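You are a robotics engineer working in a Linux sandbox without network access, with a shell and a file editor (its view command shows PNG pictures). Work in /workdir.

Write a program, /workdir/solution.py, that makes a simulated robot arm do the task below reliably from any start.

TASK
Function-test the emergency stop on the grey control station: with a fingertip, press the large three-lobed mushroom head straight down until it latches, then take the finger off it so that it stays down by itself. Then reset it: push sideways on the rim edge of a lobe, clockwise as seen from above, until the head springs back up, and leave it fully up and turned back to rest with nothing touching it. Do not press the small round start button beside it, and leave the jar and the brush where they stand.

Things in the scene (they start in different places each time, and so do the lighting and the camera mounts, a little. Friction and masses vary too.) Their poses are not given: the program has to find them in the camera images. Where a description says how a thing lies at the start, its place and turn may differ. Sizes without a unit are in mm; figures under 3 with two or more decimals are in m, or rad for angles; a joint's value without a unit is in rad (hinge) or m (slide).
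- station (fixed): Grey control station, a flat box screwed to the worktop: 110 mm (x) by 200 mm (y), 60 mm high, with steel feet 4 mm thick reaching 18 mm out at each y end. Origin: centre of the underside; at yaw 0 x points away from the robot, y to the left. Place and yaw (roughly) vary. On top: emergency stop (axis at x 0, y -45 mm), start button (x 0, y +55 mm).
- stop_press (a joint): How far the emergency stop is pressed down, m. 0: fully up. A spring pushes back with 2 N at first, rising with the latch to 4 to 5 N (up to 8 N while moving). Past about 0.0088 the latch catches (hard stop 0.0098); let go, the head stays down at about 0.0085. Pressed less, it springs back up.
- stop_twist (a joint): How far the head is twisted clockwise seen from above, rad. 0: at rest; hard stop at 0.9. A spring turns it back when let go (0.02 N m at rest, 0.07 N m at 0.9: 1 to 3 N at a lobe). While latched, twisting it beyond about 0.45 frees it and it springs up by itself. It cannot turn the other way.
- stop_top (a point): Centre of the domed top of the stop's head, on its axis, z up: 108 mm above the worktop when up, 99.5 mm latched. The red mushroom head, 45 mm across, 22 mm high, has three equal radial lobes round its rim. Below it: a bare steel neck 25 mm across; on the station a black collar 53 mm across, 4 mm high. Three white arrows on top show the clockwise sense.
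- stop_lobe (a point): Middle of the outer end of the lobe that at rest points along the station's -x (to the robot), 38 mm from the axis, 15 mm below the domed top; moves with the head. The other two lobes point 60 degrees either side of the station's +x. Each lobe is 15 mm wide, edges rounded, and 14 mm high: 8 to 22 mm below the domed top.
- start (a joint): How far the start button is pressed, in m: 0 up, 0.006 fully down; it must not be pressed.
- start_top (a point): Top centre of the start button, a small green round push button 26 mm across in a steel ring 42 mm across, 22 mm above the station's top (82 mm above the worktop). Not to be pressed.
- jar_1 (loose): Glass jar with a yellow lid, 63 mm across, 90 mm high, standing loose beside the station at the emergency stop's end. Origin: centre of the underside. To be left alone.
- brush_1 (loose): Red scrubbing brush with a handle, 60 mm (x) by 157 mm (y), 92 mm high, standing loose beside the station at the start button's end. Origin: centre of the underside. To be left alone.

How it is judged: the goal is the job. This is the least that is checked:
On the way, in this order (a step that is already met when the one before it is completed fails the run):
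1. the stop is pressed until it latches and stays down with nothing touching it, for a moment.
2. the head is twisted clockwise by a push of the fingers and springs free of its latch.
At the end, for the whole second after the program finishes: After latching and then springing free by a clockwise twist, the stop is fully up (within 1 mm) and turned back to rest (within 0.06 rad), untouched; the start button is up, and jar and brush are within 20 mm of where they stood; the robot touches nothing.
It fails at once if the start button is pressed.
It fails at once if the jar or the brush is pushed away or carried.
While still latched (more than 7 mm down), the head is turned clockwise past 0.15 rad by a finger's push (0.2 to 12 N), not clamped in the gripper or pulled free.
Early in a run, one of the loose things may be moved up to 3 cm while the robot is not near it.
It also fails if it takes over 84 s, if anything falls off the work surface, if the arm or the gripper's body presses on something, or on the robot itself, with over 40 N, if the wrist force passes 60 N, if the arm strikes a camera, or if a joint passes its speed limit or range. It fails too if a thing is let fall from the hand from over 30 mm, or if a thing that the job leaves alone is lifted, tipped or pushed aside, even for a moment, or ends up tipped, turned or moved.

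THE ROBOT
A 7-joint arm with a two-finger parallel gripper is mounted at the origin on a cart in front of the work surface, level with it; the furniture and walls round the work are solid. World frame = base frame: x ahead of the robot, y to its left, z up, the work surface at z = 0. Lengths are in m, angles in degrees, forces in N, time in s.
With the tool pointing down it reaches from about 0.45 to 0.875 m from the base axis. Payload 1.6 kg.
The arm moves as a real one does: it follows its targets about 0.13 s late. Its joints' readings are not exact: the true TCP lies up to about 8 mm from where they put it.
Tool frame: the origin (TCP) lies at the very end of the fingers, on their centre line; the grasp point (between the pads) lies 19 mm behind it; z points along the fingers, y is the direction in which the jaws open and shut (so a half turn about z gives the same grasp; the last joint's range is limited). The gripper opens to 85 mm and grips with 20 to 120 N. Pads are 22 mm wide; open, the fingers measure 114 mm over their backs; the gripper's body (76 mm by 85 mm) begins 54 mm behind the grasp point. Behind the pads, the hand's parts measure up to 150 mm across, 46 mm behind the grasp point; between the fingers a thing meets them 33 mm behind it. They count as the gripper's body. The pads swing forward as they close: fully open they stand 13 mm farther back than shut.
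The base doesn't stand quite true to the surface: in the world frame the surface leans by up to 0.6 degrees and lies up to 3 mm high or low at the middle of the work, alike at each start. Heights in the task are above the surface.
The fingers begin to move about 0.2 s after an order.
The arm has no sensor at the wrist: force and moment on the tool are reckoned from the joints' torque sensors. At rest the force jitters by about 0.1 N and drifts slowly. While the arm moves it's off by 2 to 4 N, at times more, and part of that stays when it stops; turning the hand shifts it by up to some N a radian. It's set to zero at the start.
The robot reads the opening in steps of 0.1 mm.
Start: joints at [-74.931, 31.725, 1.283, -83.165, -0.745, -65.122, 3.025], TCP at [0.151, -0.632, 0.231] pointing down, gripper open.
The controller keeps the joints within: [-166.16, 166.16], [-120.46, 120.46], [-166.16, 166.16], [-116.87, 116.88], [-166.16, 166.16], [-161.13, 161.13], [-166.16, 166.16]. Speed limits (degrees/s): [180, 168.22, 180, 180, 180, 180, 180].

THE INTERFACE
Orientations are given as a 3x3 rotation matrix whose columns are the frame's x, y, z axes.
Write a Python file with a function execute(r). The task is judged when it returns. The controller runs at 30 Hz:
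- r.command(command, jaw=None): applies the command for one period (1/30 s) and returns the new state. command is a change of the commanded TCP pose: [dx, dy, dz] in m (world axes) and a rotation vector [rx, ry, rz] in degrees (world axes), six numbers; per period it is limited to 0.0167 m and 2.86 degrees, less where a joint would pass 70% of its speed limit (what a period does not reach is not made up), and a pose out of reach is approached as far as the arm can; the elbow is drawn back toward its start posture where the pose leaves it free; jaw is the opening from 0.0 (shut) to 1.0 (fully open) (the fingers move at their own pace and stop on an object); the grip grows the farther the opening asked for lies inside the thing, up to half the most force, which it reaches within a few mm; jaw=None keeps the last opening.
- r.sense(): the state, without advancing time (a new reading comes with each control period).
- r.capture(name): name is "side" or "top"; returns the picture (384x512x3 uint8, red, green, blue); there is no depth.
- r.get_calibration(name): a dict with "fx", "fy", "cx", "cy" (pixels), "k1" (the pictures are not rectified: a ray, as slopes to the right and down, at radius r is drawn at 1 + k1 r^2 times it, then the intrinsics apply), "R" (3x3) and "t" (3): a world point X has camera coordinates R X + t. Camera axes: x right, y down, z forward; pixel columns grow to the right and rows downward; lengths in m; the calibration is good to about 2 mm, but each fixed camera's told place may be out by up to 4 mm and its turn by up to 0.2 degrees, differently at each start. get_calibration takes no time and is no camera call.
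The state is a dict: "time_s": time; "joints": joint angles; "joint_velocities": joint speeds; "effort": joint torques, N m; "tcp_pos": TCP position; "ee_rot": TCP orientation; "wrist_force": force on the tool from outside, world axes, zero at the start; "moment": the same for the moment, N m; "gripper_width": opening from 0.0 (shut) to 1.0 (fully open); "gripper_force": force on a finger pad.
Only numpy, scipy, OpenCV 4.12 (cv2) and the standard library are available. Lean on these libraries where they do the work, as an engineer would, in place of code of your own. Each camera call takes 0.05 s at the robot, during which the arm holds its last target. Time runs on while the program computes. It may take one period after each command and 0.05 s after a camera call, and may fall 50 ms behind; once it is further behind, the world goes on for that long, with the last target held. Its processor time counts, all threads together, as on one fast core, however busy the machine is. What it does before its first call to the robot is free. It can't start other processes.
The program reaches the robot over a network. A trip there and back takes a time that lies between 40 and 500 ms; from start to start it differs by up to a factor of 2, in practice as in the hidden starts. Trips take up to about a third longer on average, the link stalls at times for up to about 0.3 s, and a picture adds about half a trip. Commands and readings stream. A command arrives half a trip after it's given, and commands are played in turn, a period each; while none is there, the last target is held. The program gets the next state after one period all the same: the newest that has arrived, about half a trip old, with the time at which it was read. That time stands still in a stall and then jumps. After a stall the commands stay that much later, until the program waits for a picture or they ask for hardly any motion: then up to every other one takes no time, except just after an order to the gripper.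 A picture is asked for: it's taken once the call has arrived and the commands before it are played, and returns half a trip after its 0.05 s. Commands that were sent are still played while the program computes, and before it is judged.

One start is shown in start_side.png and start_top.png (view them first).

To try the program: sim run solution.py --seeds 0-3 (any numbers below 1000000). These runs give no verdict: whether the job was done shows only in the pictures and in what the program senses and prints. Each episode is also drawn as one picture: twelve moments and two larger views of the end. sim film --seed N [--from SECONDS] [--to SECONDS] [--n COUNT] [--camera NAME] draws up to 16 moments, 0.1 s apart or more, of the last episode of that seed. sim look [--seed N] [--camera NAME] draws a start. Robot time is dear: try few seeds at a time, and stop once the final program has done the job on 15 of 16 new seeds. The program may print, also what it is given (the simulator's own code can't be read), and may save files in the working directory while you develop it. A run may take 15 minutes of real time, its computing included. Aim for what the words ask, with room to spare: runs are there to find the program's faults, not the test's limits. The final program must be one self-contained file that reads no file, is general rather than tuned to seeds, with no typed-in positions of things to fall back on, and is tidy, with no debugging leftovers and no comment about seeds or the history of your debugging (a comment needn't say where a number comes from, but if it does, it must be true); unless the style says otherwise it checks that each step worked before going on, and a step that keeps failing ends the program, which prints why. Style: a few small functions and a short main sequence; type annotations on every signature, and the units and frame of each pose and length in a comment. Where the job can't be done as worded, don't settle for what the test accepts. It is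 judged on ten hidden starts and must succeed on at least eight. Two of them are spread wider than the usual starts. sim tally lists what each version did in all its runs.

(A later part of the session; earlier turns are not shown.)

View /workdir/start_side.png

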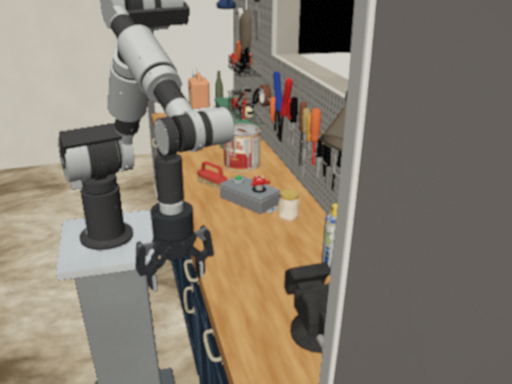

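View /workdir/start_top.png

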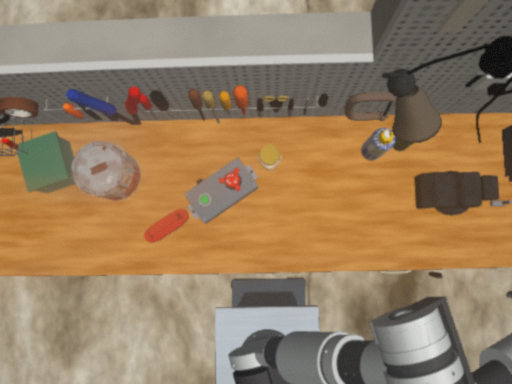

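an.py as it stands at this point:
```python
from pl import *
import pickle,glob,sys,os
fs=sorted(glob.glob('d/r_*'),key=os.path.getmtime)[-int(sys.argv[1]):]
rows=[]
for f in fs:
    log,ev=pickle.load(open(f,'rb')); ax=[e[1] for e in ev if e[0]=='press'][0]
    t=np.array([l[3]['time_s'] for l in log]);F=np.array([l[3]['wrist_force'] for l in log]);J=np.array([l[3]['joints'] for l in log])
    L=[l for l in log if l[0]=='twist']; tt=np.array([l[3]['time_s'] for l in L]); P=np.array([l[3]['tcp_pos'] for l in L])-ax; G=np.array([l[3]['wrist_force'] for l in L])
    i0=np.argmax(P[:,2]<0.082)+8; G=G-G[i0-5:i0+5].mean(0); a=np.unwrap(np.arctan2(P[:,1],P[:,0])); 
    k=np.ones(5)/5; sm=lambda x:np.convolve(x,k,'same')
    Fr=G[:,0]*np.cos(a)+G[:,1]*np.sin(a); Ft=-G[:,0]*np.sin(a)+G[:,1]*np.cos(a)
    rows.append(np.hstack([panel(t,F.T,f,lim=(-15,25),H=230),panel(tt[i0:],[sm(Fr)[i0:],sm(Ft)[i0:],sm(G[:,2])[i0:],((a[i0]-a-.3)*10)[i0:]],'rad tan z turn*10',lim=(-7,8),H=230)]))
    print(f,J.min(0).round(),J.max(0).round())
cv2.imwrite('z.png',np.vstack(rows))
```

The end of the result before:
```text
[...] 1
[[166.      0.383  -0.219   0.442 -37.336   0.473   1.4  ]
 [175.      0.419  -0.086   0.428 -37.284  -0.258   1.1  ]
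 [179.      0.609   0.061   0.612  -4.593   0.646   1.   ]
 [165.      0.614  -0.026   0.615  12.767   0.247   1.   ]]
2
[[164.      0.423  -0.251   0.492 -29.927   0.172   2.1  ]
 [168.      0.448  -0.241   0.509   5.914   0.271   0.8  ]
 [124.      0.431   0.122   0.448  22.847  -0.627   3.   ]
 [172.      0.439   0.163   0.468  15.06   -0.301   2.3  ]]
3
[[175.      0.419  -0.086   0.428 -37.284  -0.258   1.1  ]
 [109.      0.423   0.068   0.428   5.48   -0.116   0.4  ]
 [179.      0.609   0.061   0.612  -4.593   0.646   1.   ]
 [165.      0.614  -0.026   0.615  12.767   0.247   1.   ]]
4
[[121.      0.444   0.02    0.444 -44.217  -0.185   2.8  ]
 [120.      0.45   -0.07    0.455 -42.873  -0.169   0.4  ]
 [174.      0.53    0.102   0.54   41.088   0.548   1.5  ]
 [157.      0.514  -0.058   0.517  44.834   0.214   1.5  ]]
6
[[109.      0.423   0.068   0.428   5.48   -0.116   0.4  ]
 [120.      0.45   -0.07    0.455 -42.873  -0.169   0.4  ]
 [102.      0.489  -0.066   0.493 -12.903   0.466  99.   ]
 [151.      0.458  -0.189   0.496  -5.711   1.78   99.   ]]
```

```bash
cd /workdir; python3 - <<'E'
import pickle,glob,cv2,numpy as np,solution as S
cal=pickle.load(open(sorted(glob.glob('d/g_*'))[0],'rb'))['top'][1]
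bad=[];W=[];Gs=[]
for f in sorted(glob.glob('d/t_*')):
    im=cv2.imread(f)[...,::-1]; c,y=S.find_station((im,cal)); ok=[]
    for th in (.18,.2,.22,.26,.28,.32,.36):
        S.RED=th
        try: ok.append(round(float(np.linalg.norm(S.find_station((im,cal))[0]-c)*1e3),1))
        except S.StepFailed: ok.append(99)
    S.RED=.24
    w=np.percentile(S.dominance(im,0)[240:260,100:400],[50,90]); W.append(w); Gs.append(S.dominance(im,1)[140:250,150:340].max())
    if max(ok)>3.5: print(f,ok,w); bad.append(im[120:260,150:400,::-1])
print(np.min(W,0),np.max(W,0),min(Gs))
cv2.imwrite('z.png',cv2.resize(np.hstack(bad[:3]),None,fx=2.5,fy=2.5))
E
```

View /workdir/z.png

```text
d/t_100.png [0.5, 0.5, 0.3, 0.2, 0.9, 1.4, 99] [0.13915095 0.1495098 ]
d/t_102.png [0.7, 0.5, 0.2, 1.7, 1.8, 99, 99] [0.14219649 0.1528822 ]
d/t_116.png [0.6, 0.3, 0.2, 0.6, 0.6, 1.7, 3.9] [0.14182693 0.1536524 ]
d/t_128.png [0.6, 0.4, 0.1, 1.0, 1.2, 1.1, 3.9] [0.14186047 0.15308642]
d/t_138.png [1.4, 1.3, 1.1, 0.2, 0.1, 1.9, 99] [0.14778325 0.15869017]
d/t_144.png [0.4, 0.2, 0.3, 0.2, 1.0, 2.1, 99] [0.14051522 0.15270936]
d/t_146.png [0.4, 0.2, 0.0, 1.6, 1.3, 1.4, 99] [0.14473684 0.15555556]
d/t_151.png [0.9, 0.7, 0.1, 0.2, 0.4, 99, 99] [0.13930348 0.14921466]
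d/t_158.png [0.5, 0.4, 0.2, 0.2, 1.0, 99, 99] [0.14410481 0.15529412]
d/t_171.png [0.1, 0.5, 0.1, 1.0, 1.0, 2.2, 99] [0.1388889  0.14936709]
d/t_173.png [0.5, 0.5, 0.3, 0.1, 0.7, 1.3, 99] [0.13963965 0.15035799]
d/t_177.png [0.5, 0.3, 0.7, 0.2, 0.2, 2.5, 99] [0.13740458 0.14795919]
d/t_178.png [0.3, 0.2, 0.2, 0.9, 1.9, 2.9, 3.7] [0.14507772 0.15675676]
[0.13513513 0.14730878] [0.16341463 0.18891813] 0.1922078
```

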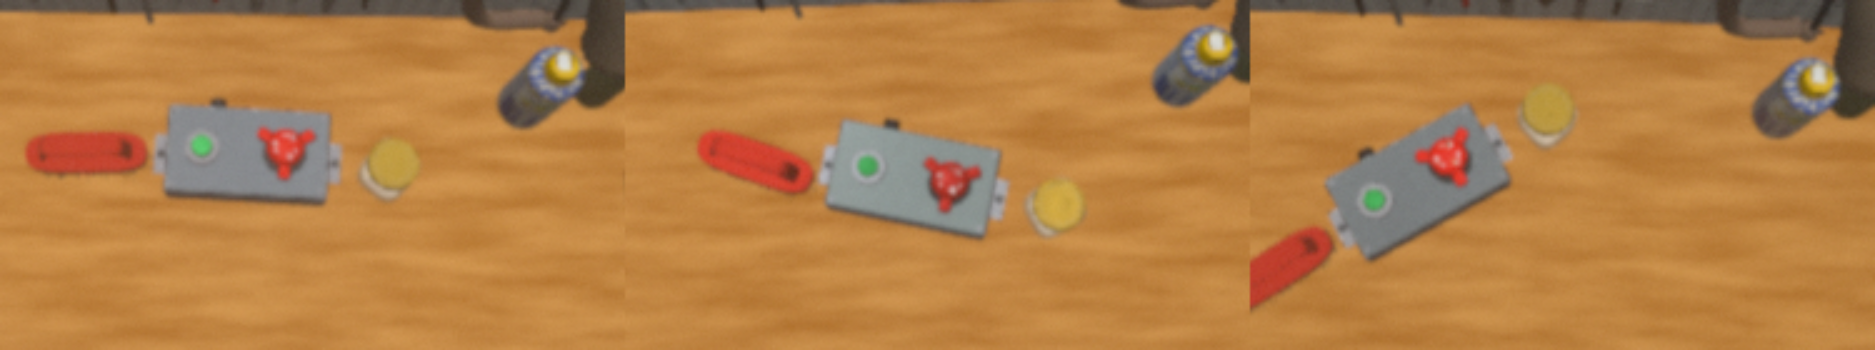

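```bash
cd /workdir; sed -i 's/^RED = 0.24/RED = 0.22/' solution.py; cat solution.py shim.py > dev.py; sim run dev.py --seeds 166,175,165,164,174 | grep -v -e head_level -e lobe_phase; python3 an.py 5
```

View /workdir/z.png

```text
seed 166: ran (54.37 s)
  peaks (forces smoothed over 0.04 s; joint_speed as a share of its limit): {'wrist_N': 25.34, 'joint_speed': 0.31}
  printed:
    find_station 0 (array([ 0.3975, -0.2319,  0.    ]), np.float64(-35.7))
    probe_axis 24.0 [ 0.9 -5.9  0. ]
    press 34.4 -0.7
    After the press the head stands 9.6 mm down.
    twist 45.7 
    After the twist the head stands 0.1 mm down.
    Left alone, the head is turned by -0.001 rad.
    Done: the stop latched, was twisted free and is back at rest.
seed 175: ran (51.01 s, 0.06 s of it while the program computed)
  peaks (forces smoothed over 0.04 s; joint_speed as a share of its limit): {'wrist_N': 25.75, 'joint_speed': 0.33}
  printed:
    find_station 0 (array([ 0.459 , -0.0749,  0.    ]), np.float64(-38.2))
    probe_axis 22.3 [-0.7 -1.7  0. ]
    press 31.5 -0.4
    After the press the head stands 10.5 mm down.
    twist 42.5 
    After the twist the head stands -0.1 mm down.
    Left alone, the head is turned by 0.000 rad.
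    Done: the stop latched, was twisted free and is back at rest.
seed 165: ran (51.38 s)
  peaks (forces smoothed over 0.04 s; joint_speed as a share of its limit): {'wrist_N': 16.46, 'joint_speed': 0.26}
  printed:
    find_station 0 (array([ 0.6225, -0.0281,  0.    ]), np.float64(14.4))
    probe_axis 22.1 [ 1.6 -3.1  0. ]
    press 31.7 0.2
    After the press the head stands 9.0 mm down.
    twist 42.8 
    After the twist the head stands 0.0 mm down.
    Left alone, the head is turned by 0.001 rad.
    Done: the stop latched, was twisted free and is back at rest.
seed 164: ran (54.38 s, 0.05 s of it while the program computed)
  peaks (forces smoothed over 0.04 s; joint_speed as a share of its limit): {'wrist_N': 20.65, 'joint_speed': 0.31}
  printed:
    find_station 0 (array([ 0.4683, -0.2581,  0.    ]), np.float64(-28.1))
    probe_axis 23.9 [-0.4 -4.1  0. ]
    press 34.4 -0.7
    After the press the head stands 9.8 mm down.
    twist 45.6 
    After the twist the head stands 0.1 mm down.
    Left alone, the head is turned by -0.001 rad.
    Done: the stop latched, was twisted free and is back at rest.
seed 174: ran (52.88 s, 0.07 s of it while the program computed)
  peaks (forces smoothed over 0.04 s; joint_speed as a share of its limit): {'wrist_N': 17.81, 'joint_speed': 0.26}
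  printed:
    find_station 0 (array([0.5712, 0.1104, 0.    ]), np.float64(41.9))
    probe_axis 22.5 [ 4.4 -5.9  0. ]
    press 32.6 0.6
    After the press the head stands 9.5 mm down.
    twist 44.0 
    After the twist the head stands -0.1 mm down.
    Left alone, the head is turned by 0.001 rad.
    Done: the stop latched, was twisted free and is back at rest.
seed 164 drawn, picture: /workdir/pics/film_18_164.png
seed 165 drawn, picture: /workdir/pics/film_18_165.png
seed 166 drawn, picture: /workdir/pics/film_18_166.png
seed 174 drawn, picture: /workdir/pics/film_18_174.png
seed 175 drawn, picture: /workdir/pics/film_18_175.png
5 run
d/r_0.4590_-0.0749.pkl [ -75.   16.  -24. -116.   -1.  -66.   -1.] [ 12.  37.   4. -83.  22. -35.  97.]
d/r_0.6225_-0.0281.pkl [ -75.   16.  -10. -103.   -7.  -66.    2.] [  6.  38.  11. -83.   9. -43. 107.]
d/r_0.3975_-0.2319.pkl [ -75.   16.  -30. -117.   -1.  -66.   -2.] [ -2.  38.   1. -83.  28. -35.  70.]
d/r_0.4683_-0.2581.pkl [ -75.   16.  -13. -112.   -6.  -66.    0.] [-14.  37.   8. -83.  12. -38.  67.]
d/r_0.5712_0.1104.pkl [ -75.   15.  -14. -110.   -5.  -66.   -0.] [ 21.  36.   9. -83.  11. -39.  90.]
```

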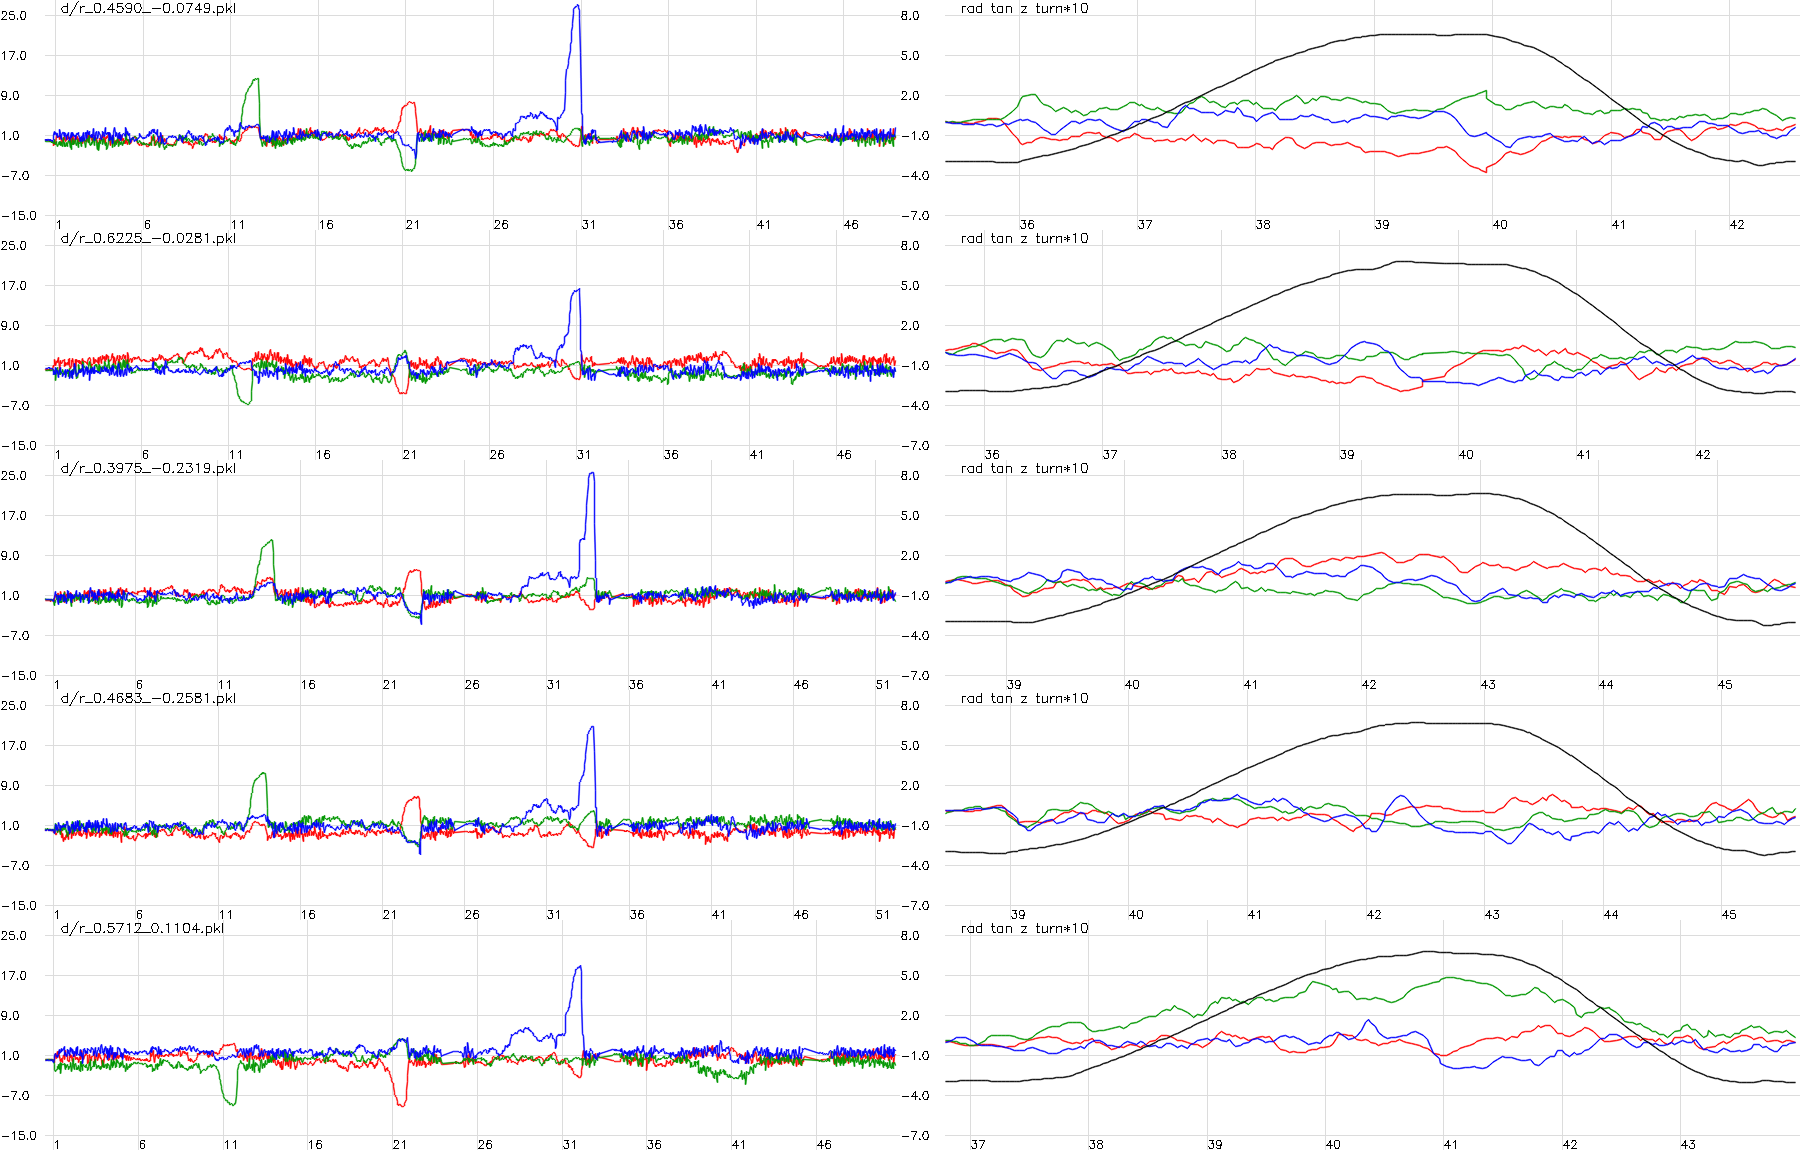

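```bash
cd /workdir; python3 - <<'E'
import pickle,glob,os,cv2,numpy as np
rows=[]
for f in sorted(glob.glob('d/r_*'),key=os.path.getmtime)[-5:]:
    log,ev=pickle.load(open(f,'rb')); v=[e[1][0][110:270,130:430,::-1] for e in ev if e[0]=='look']
    rows.append(np.vstack([v[0],v[-1],np.clip(cv2.absdiff(v[0],v[-1]).astype(int)*4,0,255).astype(np.uint8)]))
cv2.imwrite('z.png',np.hstack(rows))
E
```

View /workdir/z.png

View /workdir/pics/film_18_165.png

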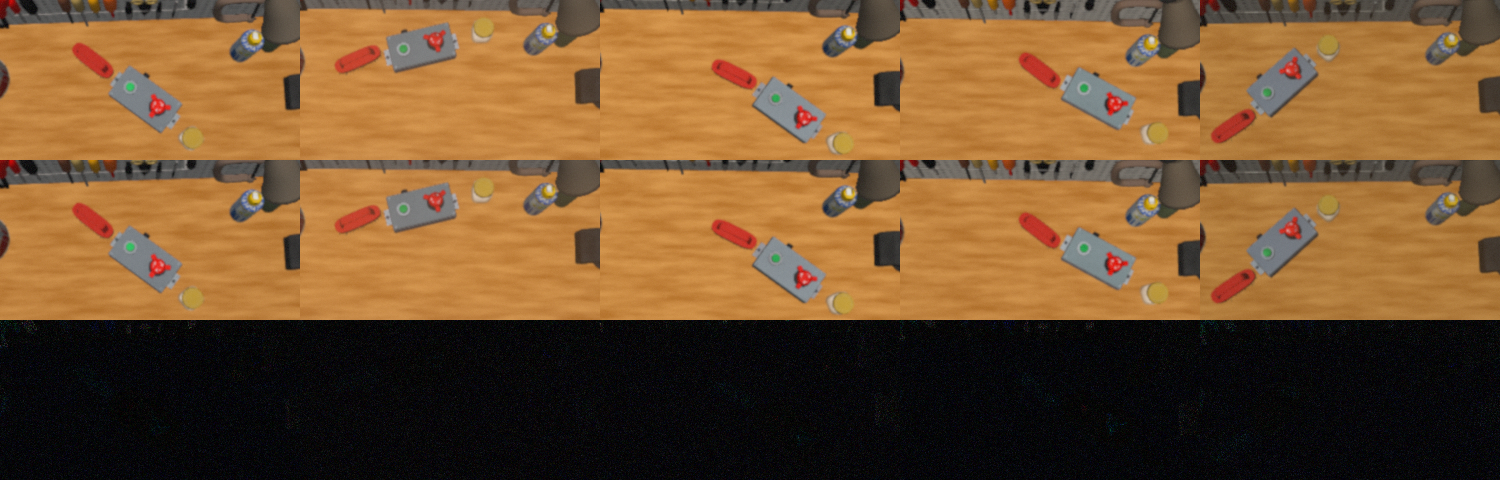

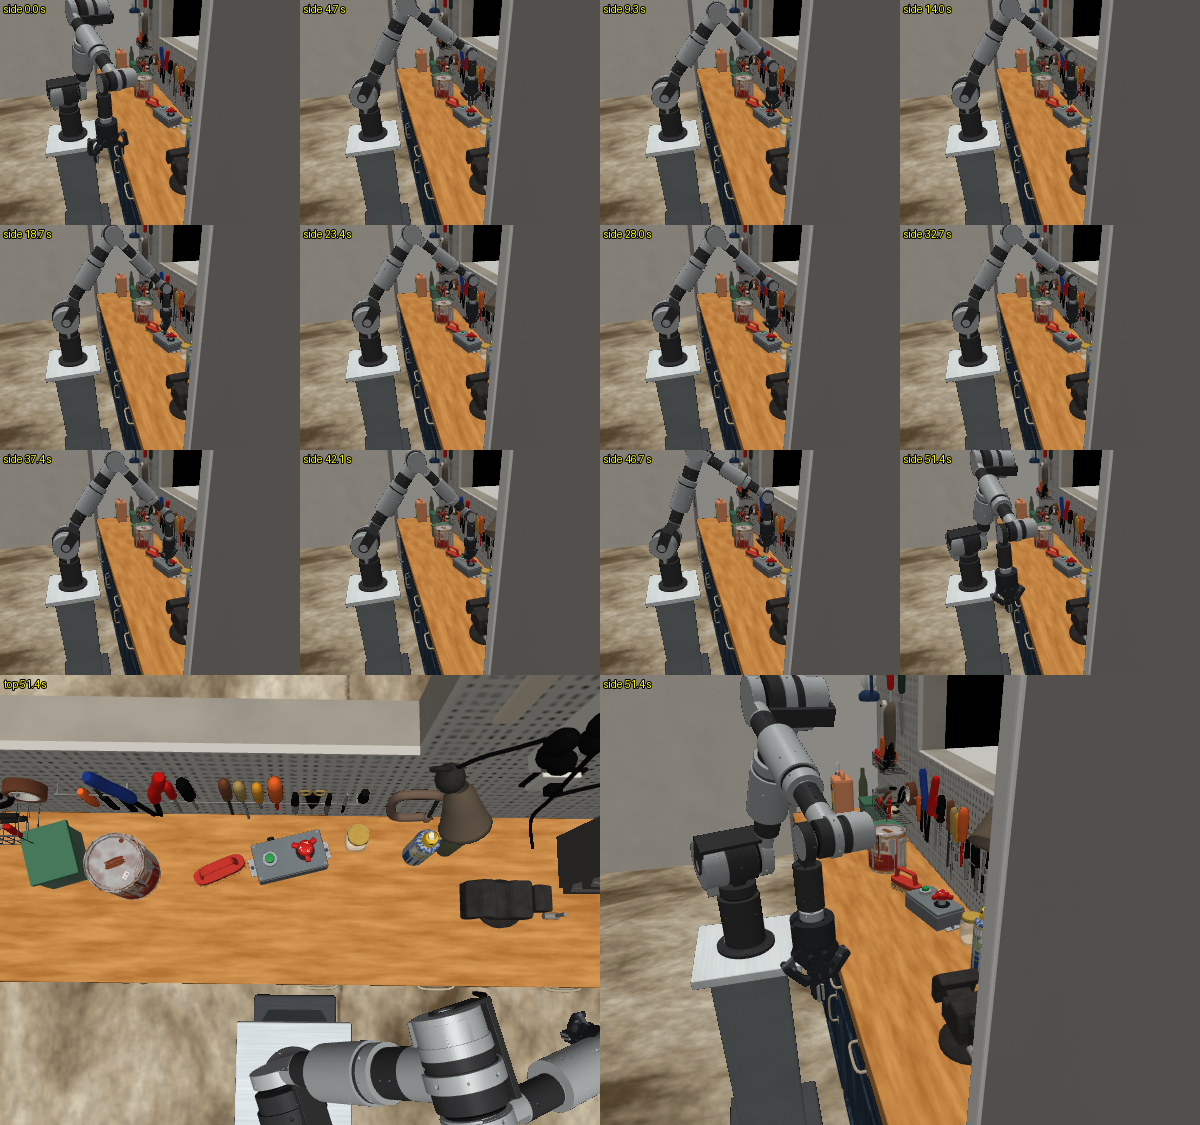

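```bash
cd /workdir; sed -n '/^# -* the job/,$p' solution.py; awk 'length>100' solution.py; sim run solution.py --seeds 5000-5007
```

```text
# ---------------------------------------------------------------- the job


def choose_lobe(axis: np.ndarray, station_yaw: float) -> tuple[float, float]:
    """Heading (rad) of the lobe with most room for the arm, and a tool yaw across it."""
    lobe = station_yaw + (np.pi if axis[0] > FAR_X else np.pi / 3)
    across = lobe + np.pi / 2
    return lobe, across - np.pi * round((across - np.arctan2(axis[1], axis[0])) / np.pi)


def probe_axis(arm: Arm, axis: np.ndarray, lobe: float, yaw: float) -> np.ndarray:
    """Refine the axis (m, world) by touching the rim in the gaps either side of the lobe."""
    normals, shifts, refined = [], [], axis
    for side in (1, -1):
        outward, tool_yaw = heading(lobe + side * np.pi / 3), yaw - side * np.pi / 6
        spot = refined + PROBE_FROM * outward
        arm.move(spot + HOVER_Z * UP, tool_yaw)
        arm.move(spot + PROBE_Z * UP, tool_yaw)
        touch = arm.feel(-outward, reach=0.038, lead=0.0028, force=4.5)
        arm.move(arm.pos + 0.008 * outward, tool_yaw, speed=0.02)
        arm.rise()
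        normals.append(outward)
        shifts.append((touch - axis) @ outward - RIM_TOUCH)
        refined = axis + np.linalg.lstsq(np.array(normals), np.array(shifts), rcond=None)[0]
    if np.linalg.norm(refined - axis) > 0.022:
        raise StepFailed("touch and camera disagree about where the head is")
    return refined


def press(arm: Arm, axis: np.ndarray) -> np.ndarray:
    """Press the head to its hard stop and lift off; return the axis (m) with its true height."""
    arm.move(axis + PRESS_FROM_Z * UP, arm.yaw, speed=0.04)
    bottom = arm.feel(-UP, reach=0.026, lead=0.0017, force=10.5)
    arm.move(axis + HOVER_Z * UP, arm.yaw, speed=0.04)
    return np.r_[axis[:2], bottom[2] - PRESSED_Z]


def twist(arm: Arm, axis: np.ndarray, lobe: float, yaw: float, angle: float) -> None:
    """Push the lobe clockwise by angle (rad) about the axis (m, world), ease it back, lift off.

    The narrow side of the finger pushes: it is upright, so the freed head slides up along
    it, whereas the finger's tapered back can wedge the head down.
    """

    def behind_lobe(turn: float, z: float = TWIST_Z) -> Pose:
        offset = PUSH_ALONG * heading(lobe - turn) + PUSH_BESIDE * heading(lobe - turn + np.pi / 2)
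        return axis + offset + z * UP, yaw - turn

    arm.move(*behind_lobe(-RUN_UP, HOVER_Z))
    arm.move(*behind_lobe(-RUN_UP), speed=0.04)
    arm.settle()
    arm.follow(lambda k: behind_lobe(k * (angle + RUN_UP) - RUN_UP), 3.5, limit=15.0)
    arm.follow(lambda k: behind_lobe(angle), 0.6)
    arm.follow(lambda k: behind_lobe(angle - k * (angle + RUN_UP)), 2.2)
    arm.rise()


def tries(arm: Arm, failure: str) -> Iterator[int]:
    """Count the tries of a step; fail with the given reason once tries or time run out."""
    for attempt in range(TRIES):
        if attempt and arm.state["time_s"] > LAST_TRY:
            break
        yield attempt
    raise StepFailed(failure)


def test_stop(arm: Arm) -> None:
    """Find, latch and reset the stop, checking each step with the cameras."""
    home = arm.pos, arm.yaw
    top = look(arm.r, "top")
    seen, station_yaw = find_station(top)
    lobe, yaw = choose_lobe(seen, station_yaw)
    arm.swing(seen + PROBE_FROM * heading(lobe + np.pi / 3) + HOVER_Z * UP, yaw - np.pi / 6)
    arm.settle()
    axis = probe_axis(arm, seen, lobe, yaw)

    def level() -> float:
        arm.move(axis + HOVER_Z * UP, yaw)
        arm.settle()
        return head_level(look(arm.r, "side"), seen)

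    raised = level()
    for _ in tries(arm, "the stop does not stay down"):
        axis = press(arm, axis)
        drop = raised - level()
        print(f"After the press the head stands {1000 * drop:.1f} mm down.")
        if drop > 0.005:
            break
    for attempt in tries(arm, "the stop does not spring back up"):
        twist(arm, axis, lobe, yaw, TWIST + 0.08 * attempt)
        drop = raised - level()
        print(f"After the twist the head stands {1000 * drop:.1f} mm down.")
        if abs(drop) < 0.002:
            break
    arm.swing(*home)
    turn = np.angle(lobe_phase(top, seen) / lobe_phase(look(arm.r, "top"), seen)) / 3
    print(f"Left alone, the head is turned by {turn:.3f} rad.")
    if abs(turn) > 0.06:
        raise StepFailed("the head is up but has not turned back to rest")


def execute(r: Any) -> None:
    """Run the test; on failure take the finger away and say why."""
    arm = Arm(r)
    try:
        test_stop(arm)
        print("Done: the stop latched, was twisted free and is back at rest.")
    except StepFailed as reason:
        print(f"Stopped: {reason}.")
        arm.rise()
seed 5000: stopped at 24.32 s: the arm or the gripper's body pressed on something with over 40 N (gripper body on screwdriver_2_c5) (24.32 s)
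  peaks (forces smoothed over 0.04 s; joint_speed as a share of its limit): {'wrist_N': 40.55, 'joint_speed': 0.28}
seed 5001: ran (51.75 s)
  peaks (forces smoothed over 0.04 s; joint_speed as a share of its limit): {'wrist_N': 23.36, 'joint_speed': 0.32}
  printed:
    After the press the head stands 8.8 mm down.
    After the twist the head stands 0.0 mm down.
    Left alone, the head is turned by 0.000 rad.
    Done: the stop latched, was twisted free and is back at rest.
seed 5002: ran (51.72 s)
  peaks (forces smoothed over 0.04 s; joint_speed as a share of its limit): {'wrist_N': 24.46, 'joint_speed': 0.34}
  printed:
    After the press the head stands 10.4 mm down.
    After the twist the head stands 0.0 mm down.
    Left alone, the head is turned by 0.001 rad.
    Done: the stop latched, was twisted free and is back at rest.
seed 5003: ran (48.08 s)
  peaks (forces smoothed over 0.04 s; joint_speed as a share of its limit): {'wrist_N': 19.08, 'joint_speed': 0.26}
  printed:
    After the press the head stands 8.9 mm down.
    After the twist the head stands 0.0 mm down.
    Left alone, the head is turned by -0.001 rad.
    Done: the stop latched, was twisted free and is back at rest.
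seed 5004: ran (49.31 s)
  peaks (forces smoothed over 0.04 s; joint_speed as a share of its limit): {'wrist_N': 23.2, 'joint_speed': 0.35}
  printed:
    After the press the head stands 9.9 mm down.
    After the twist the head stands -0.0 mm down.
    Left alone, the head is turned by 0.001 rad.
    Done: the stop latched, was twisted free and is back at rest.
seed 5005: ran (47.91 s)
  peaks (forces smoothed over 0.04 s; joint_speed as a share of its limit): {'wrist_N': 18.88, 'joint_speed': 0.26}
  printed:
    After the press the head stands 8.8 mm down.
    After the twist the head stands 0.0 mm down.
    Left alone, the head is turned by 0.002 rad.
    Done: the stop latched, was twisted free and is back at rest.
seed 5006: ran (54.3 s)
  peaks (forces smoothed over 0.04 s; joint_speed as a share of its limit): {'wrist_N': 23.52, 'joint_speed': 0.29}
  printed:
    After the press the head stands 9.1 mm down.
    After the twist the head stands -0.0 mm down.
    Left alone, the head is turned by 0.000 rad.
    Done: the stop latched, was twisted free and is back at rest.
seed 5007: ran (49.14 s)
  peaks (forces smoothed over 0.04 s; joint_speed as a share of its limit): {'wrist_N': 21.27, 'joint_speed': 0.29}
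  printed:
    After the press the head stands 8.6 mm down.
    After the twist the head stands 0.1 mm down.
    Left alone, the head is turned by -0.001 rad.
    Done: the stop latched, was twisted free and is back at rest.
seed 5000 drawn, picture: /workdir/pics/film_26_5000.png
seed 5001 drawn, picture: /workdir/pics/film_26_5001.png
seed 5002 drawn, picture: /workdir/pics/film_26_5002.png
seed 5003 drawn, picture: /workdir/pics/film_26_5003.png
seed 5004 drawn, picture: /workdir/pics/film_26_5004.png
seed 5005 drawn, picture: /workdir/pics/film_26_5005.png
seed 5006 drawn, picture: /workdir/pics/film_26_5006.png
seed 5007 drawn, picture: /workdir/pics/film_26_5007.png
8 run
```

View /workdir/pics/film_26_5000.png

```bash
cd /workdir; cat solution.py > g2.py; cat >> g2.py <<'E'
import pickle
def execute(r):
    d={n:look(r,n) for n in('top','side')}
    c,y=find_station(d['top']); print(c,np.degrees(y)); pickle.dump(d,open('d/far.pkl','wb'))
E
sim run g2.py --seeds 5000; python3 -c "
import pickle,cv2,numpy as np
d=pickle.load(open('d/far.pkl','rb'))
cv2.imwrite('z.png',np.hstack([cv2.resize(d['top'][0][60:220,110:350,::-1],None,fx=5,fy=5,interpolation=cv2.INTER_CUBIC),cv2.resize(d['side'][0][60:220,230:350,::-1],None,fx=5,fy=5,interpolation=cv2.INTER_CUBIC)]))"
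```

View /workdir/z.png

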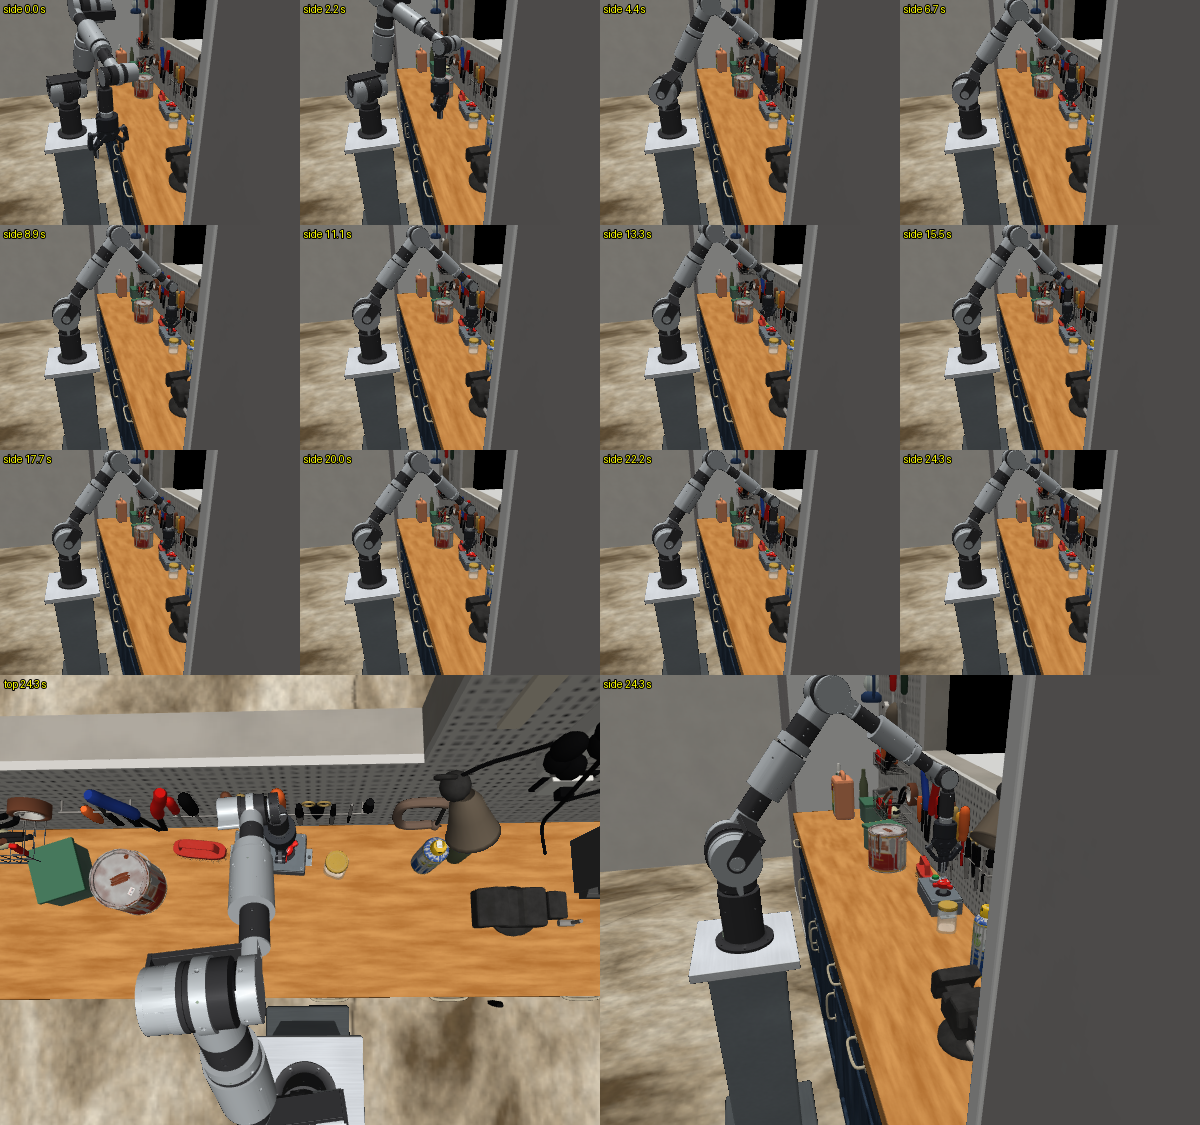

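```text
seed 5000: ran (2.07 s)
  peaks (forces smoothed over 0.04 s; joint_speed as a share of its limit): {'wrist_N': 0.02, 'joint_speed': 0.0}
  printed:
    [0.65774872 0.04511407 0.        ] -3.5124193402042714
1 run
```

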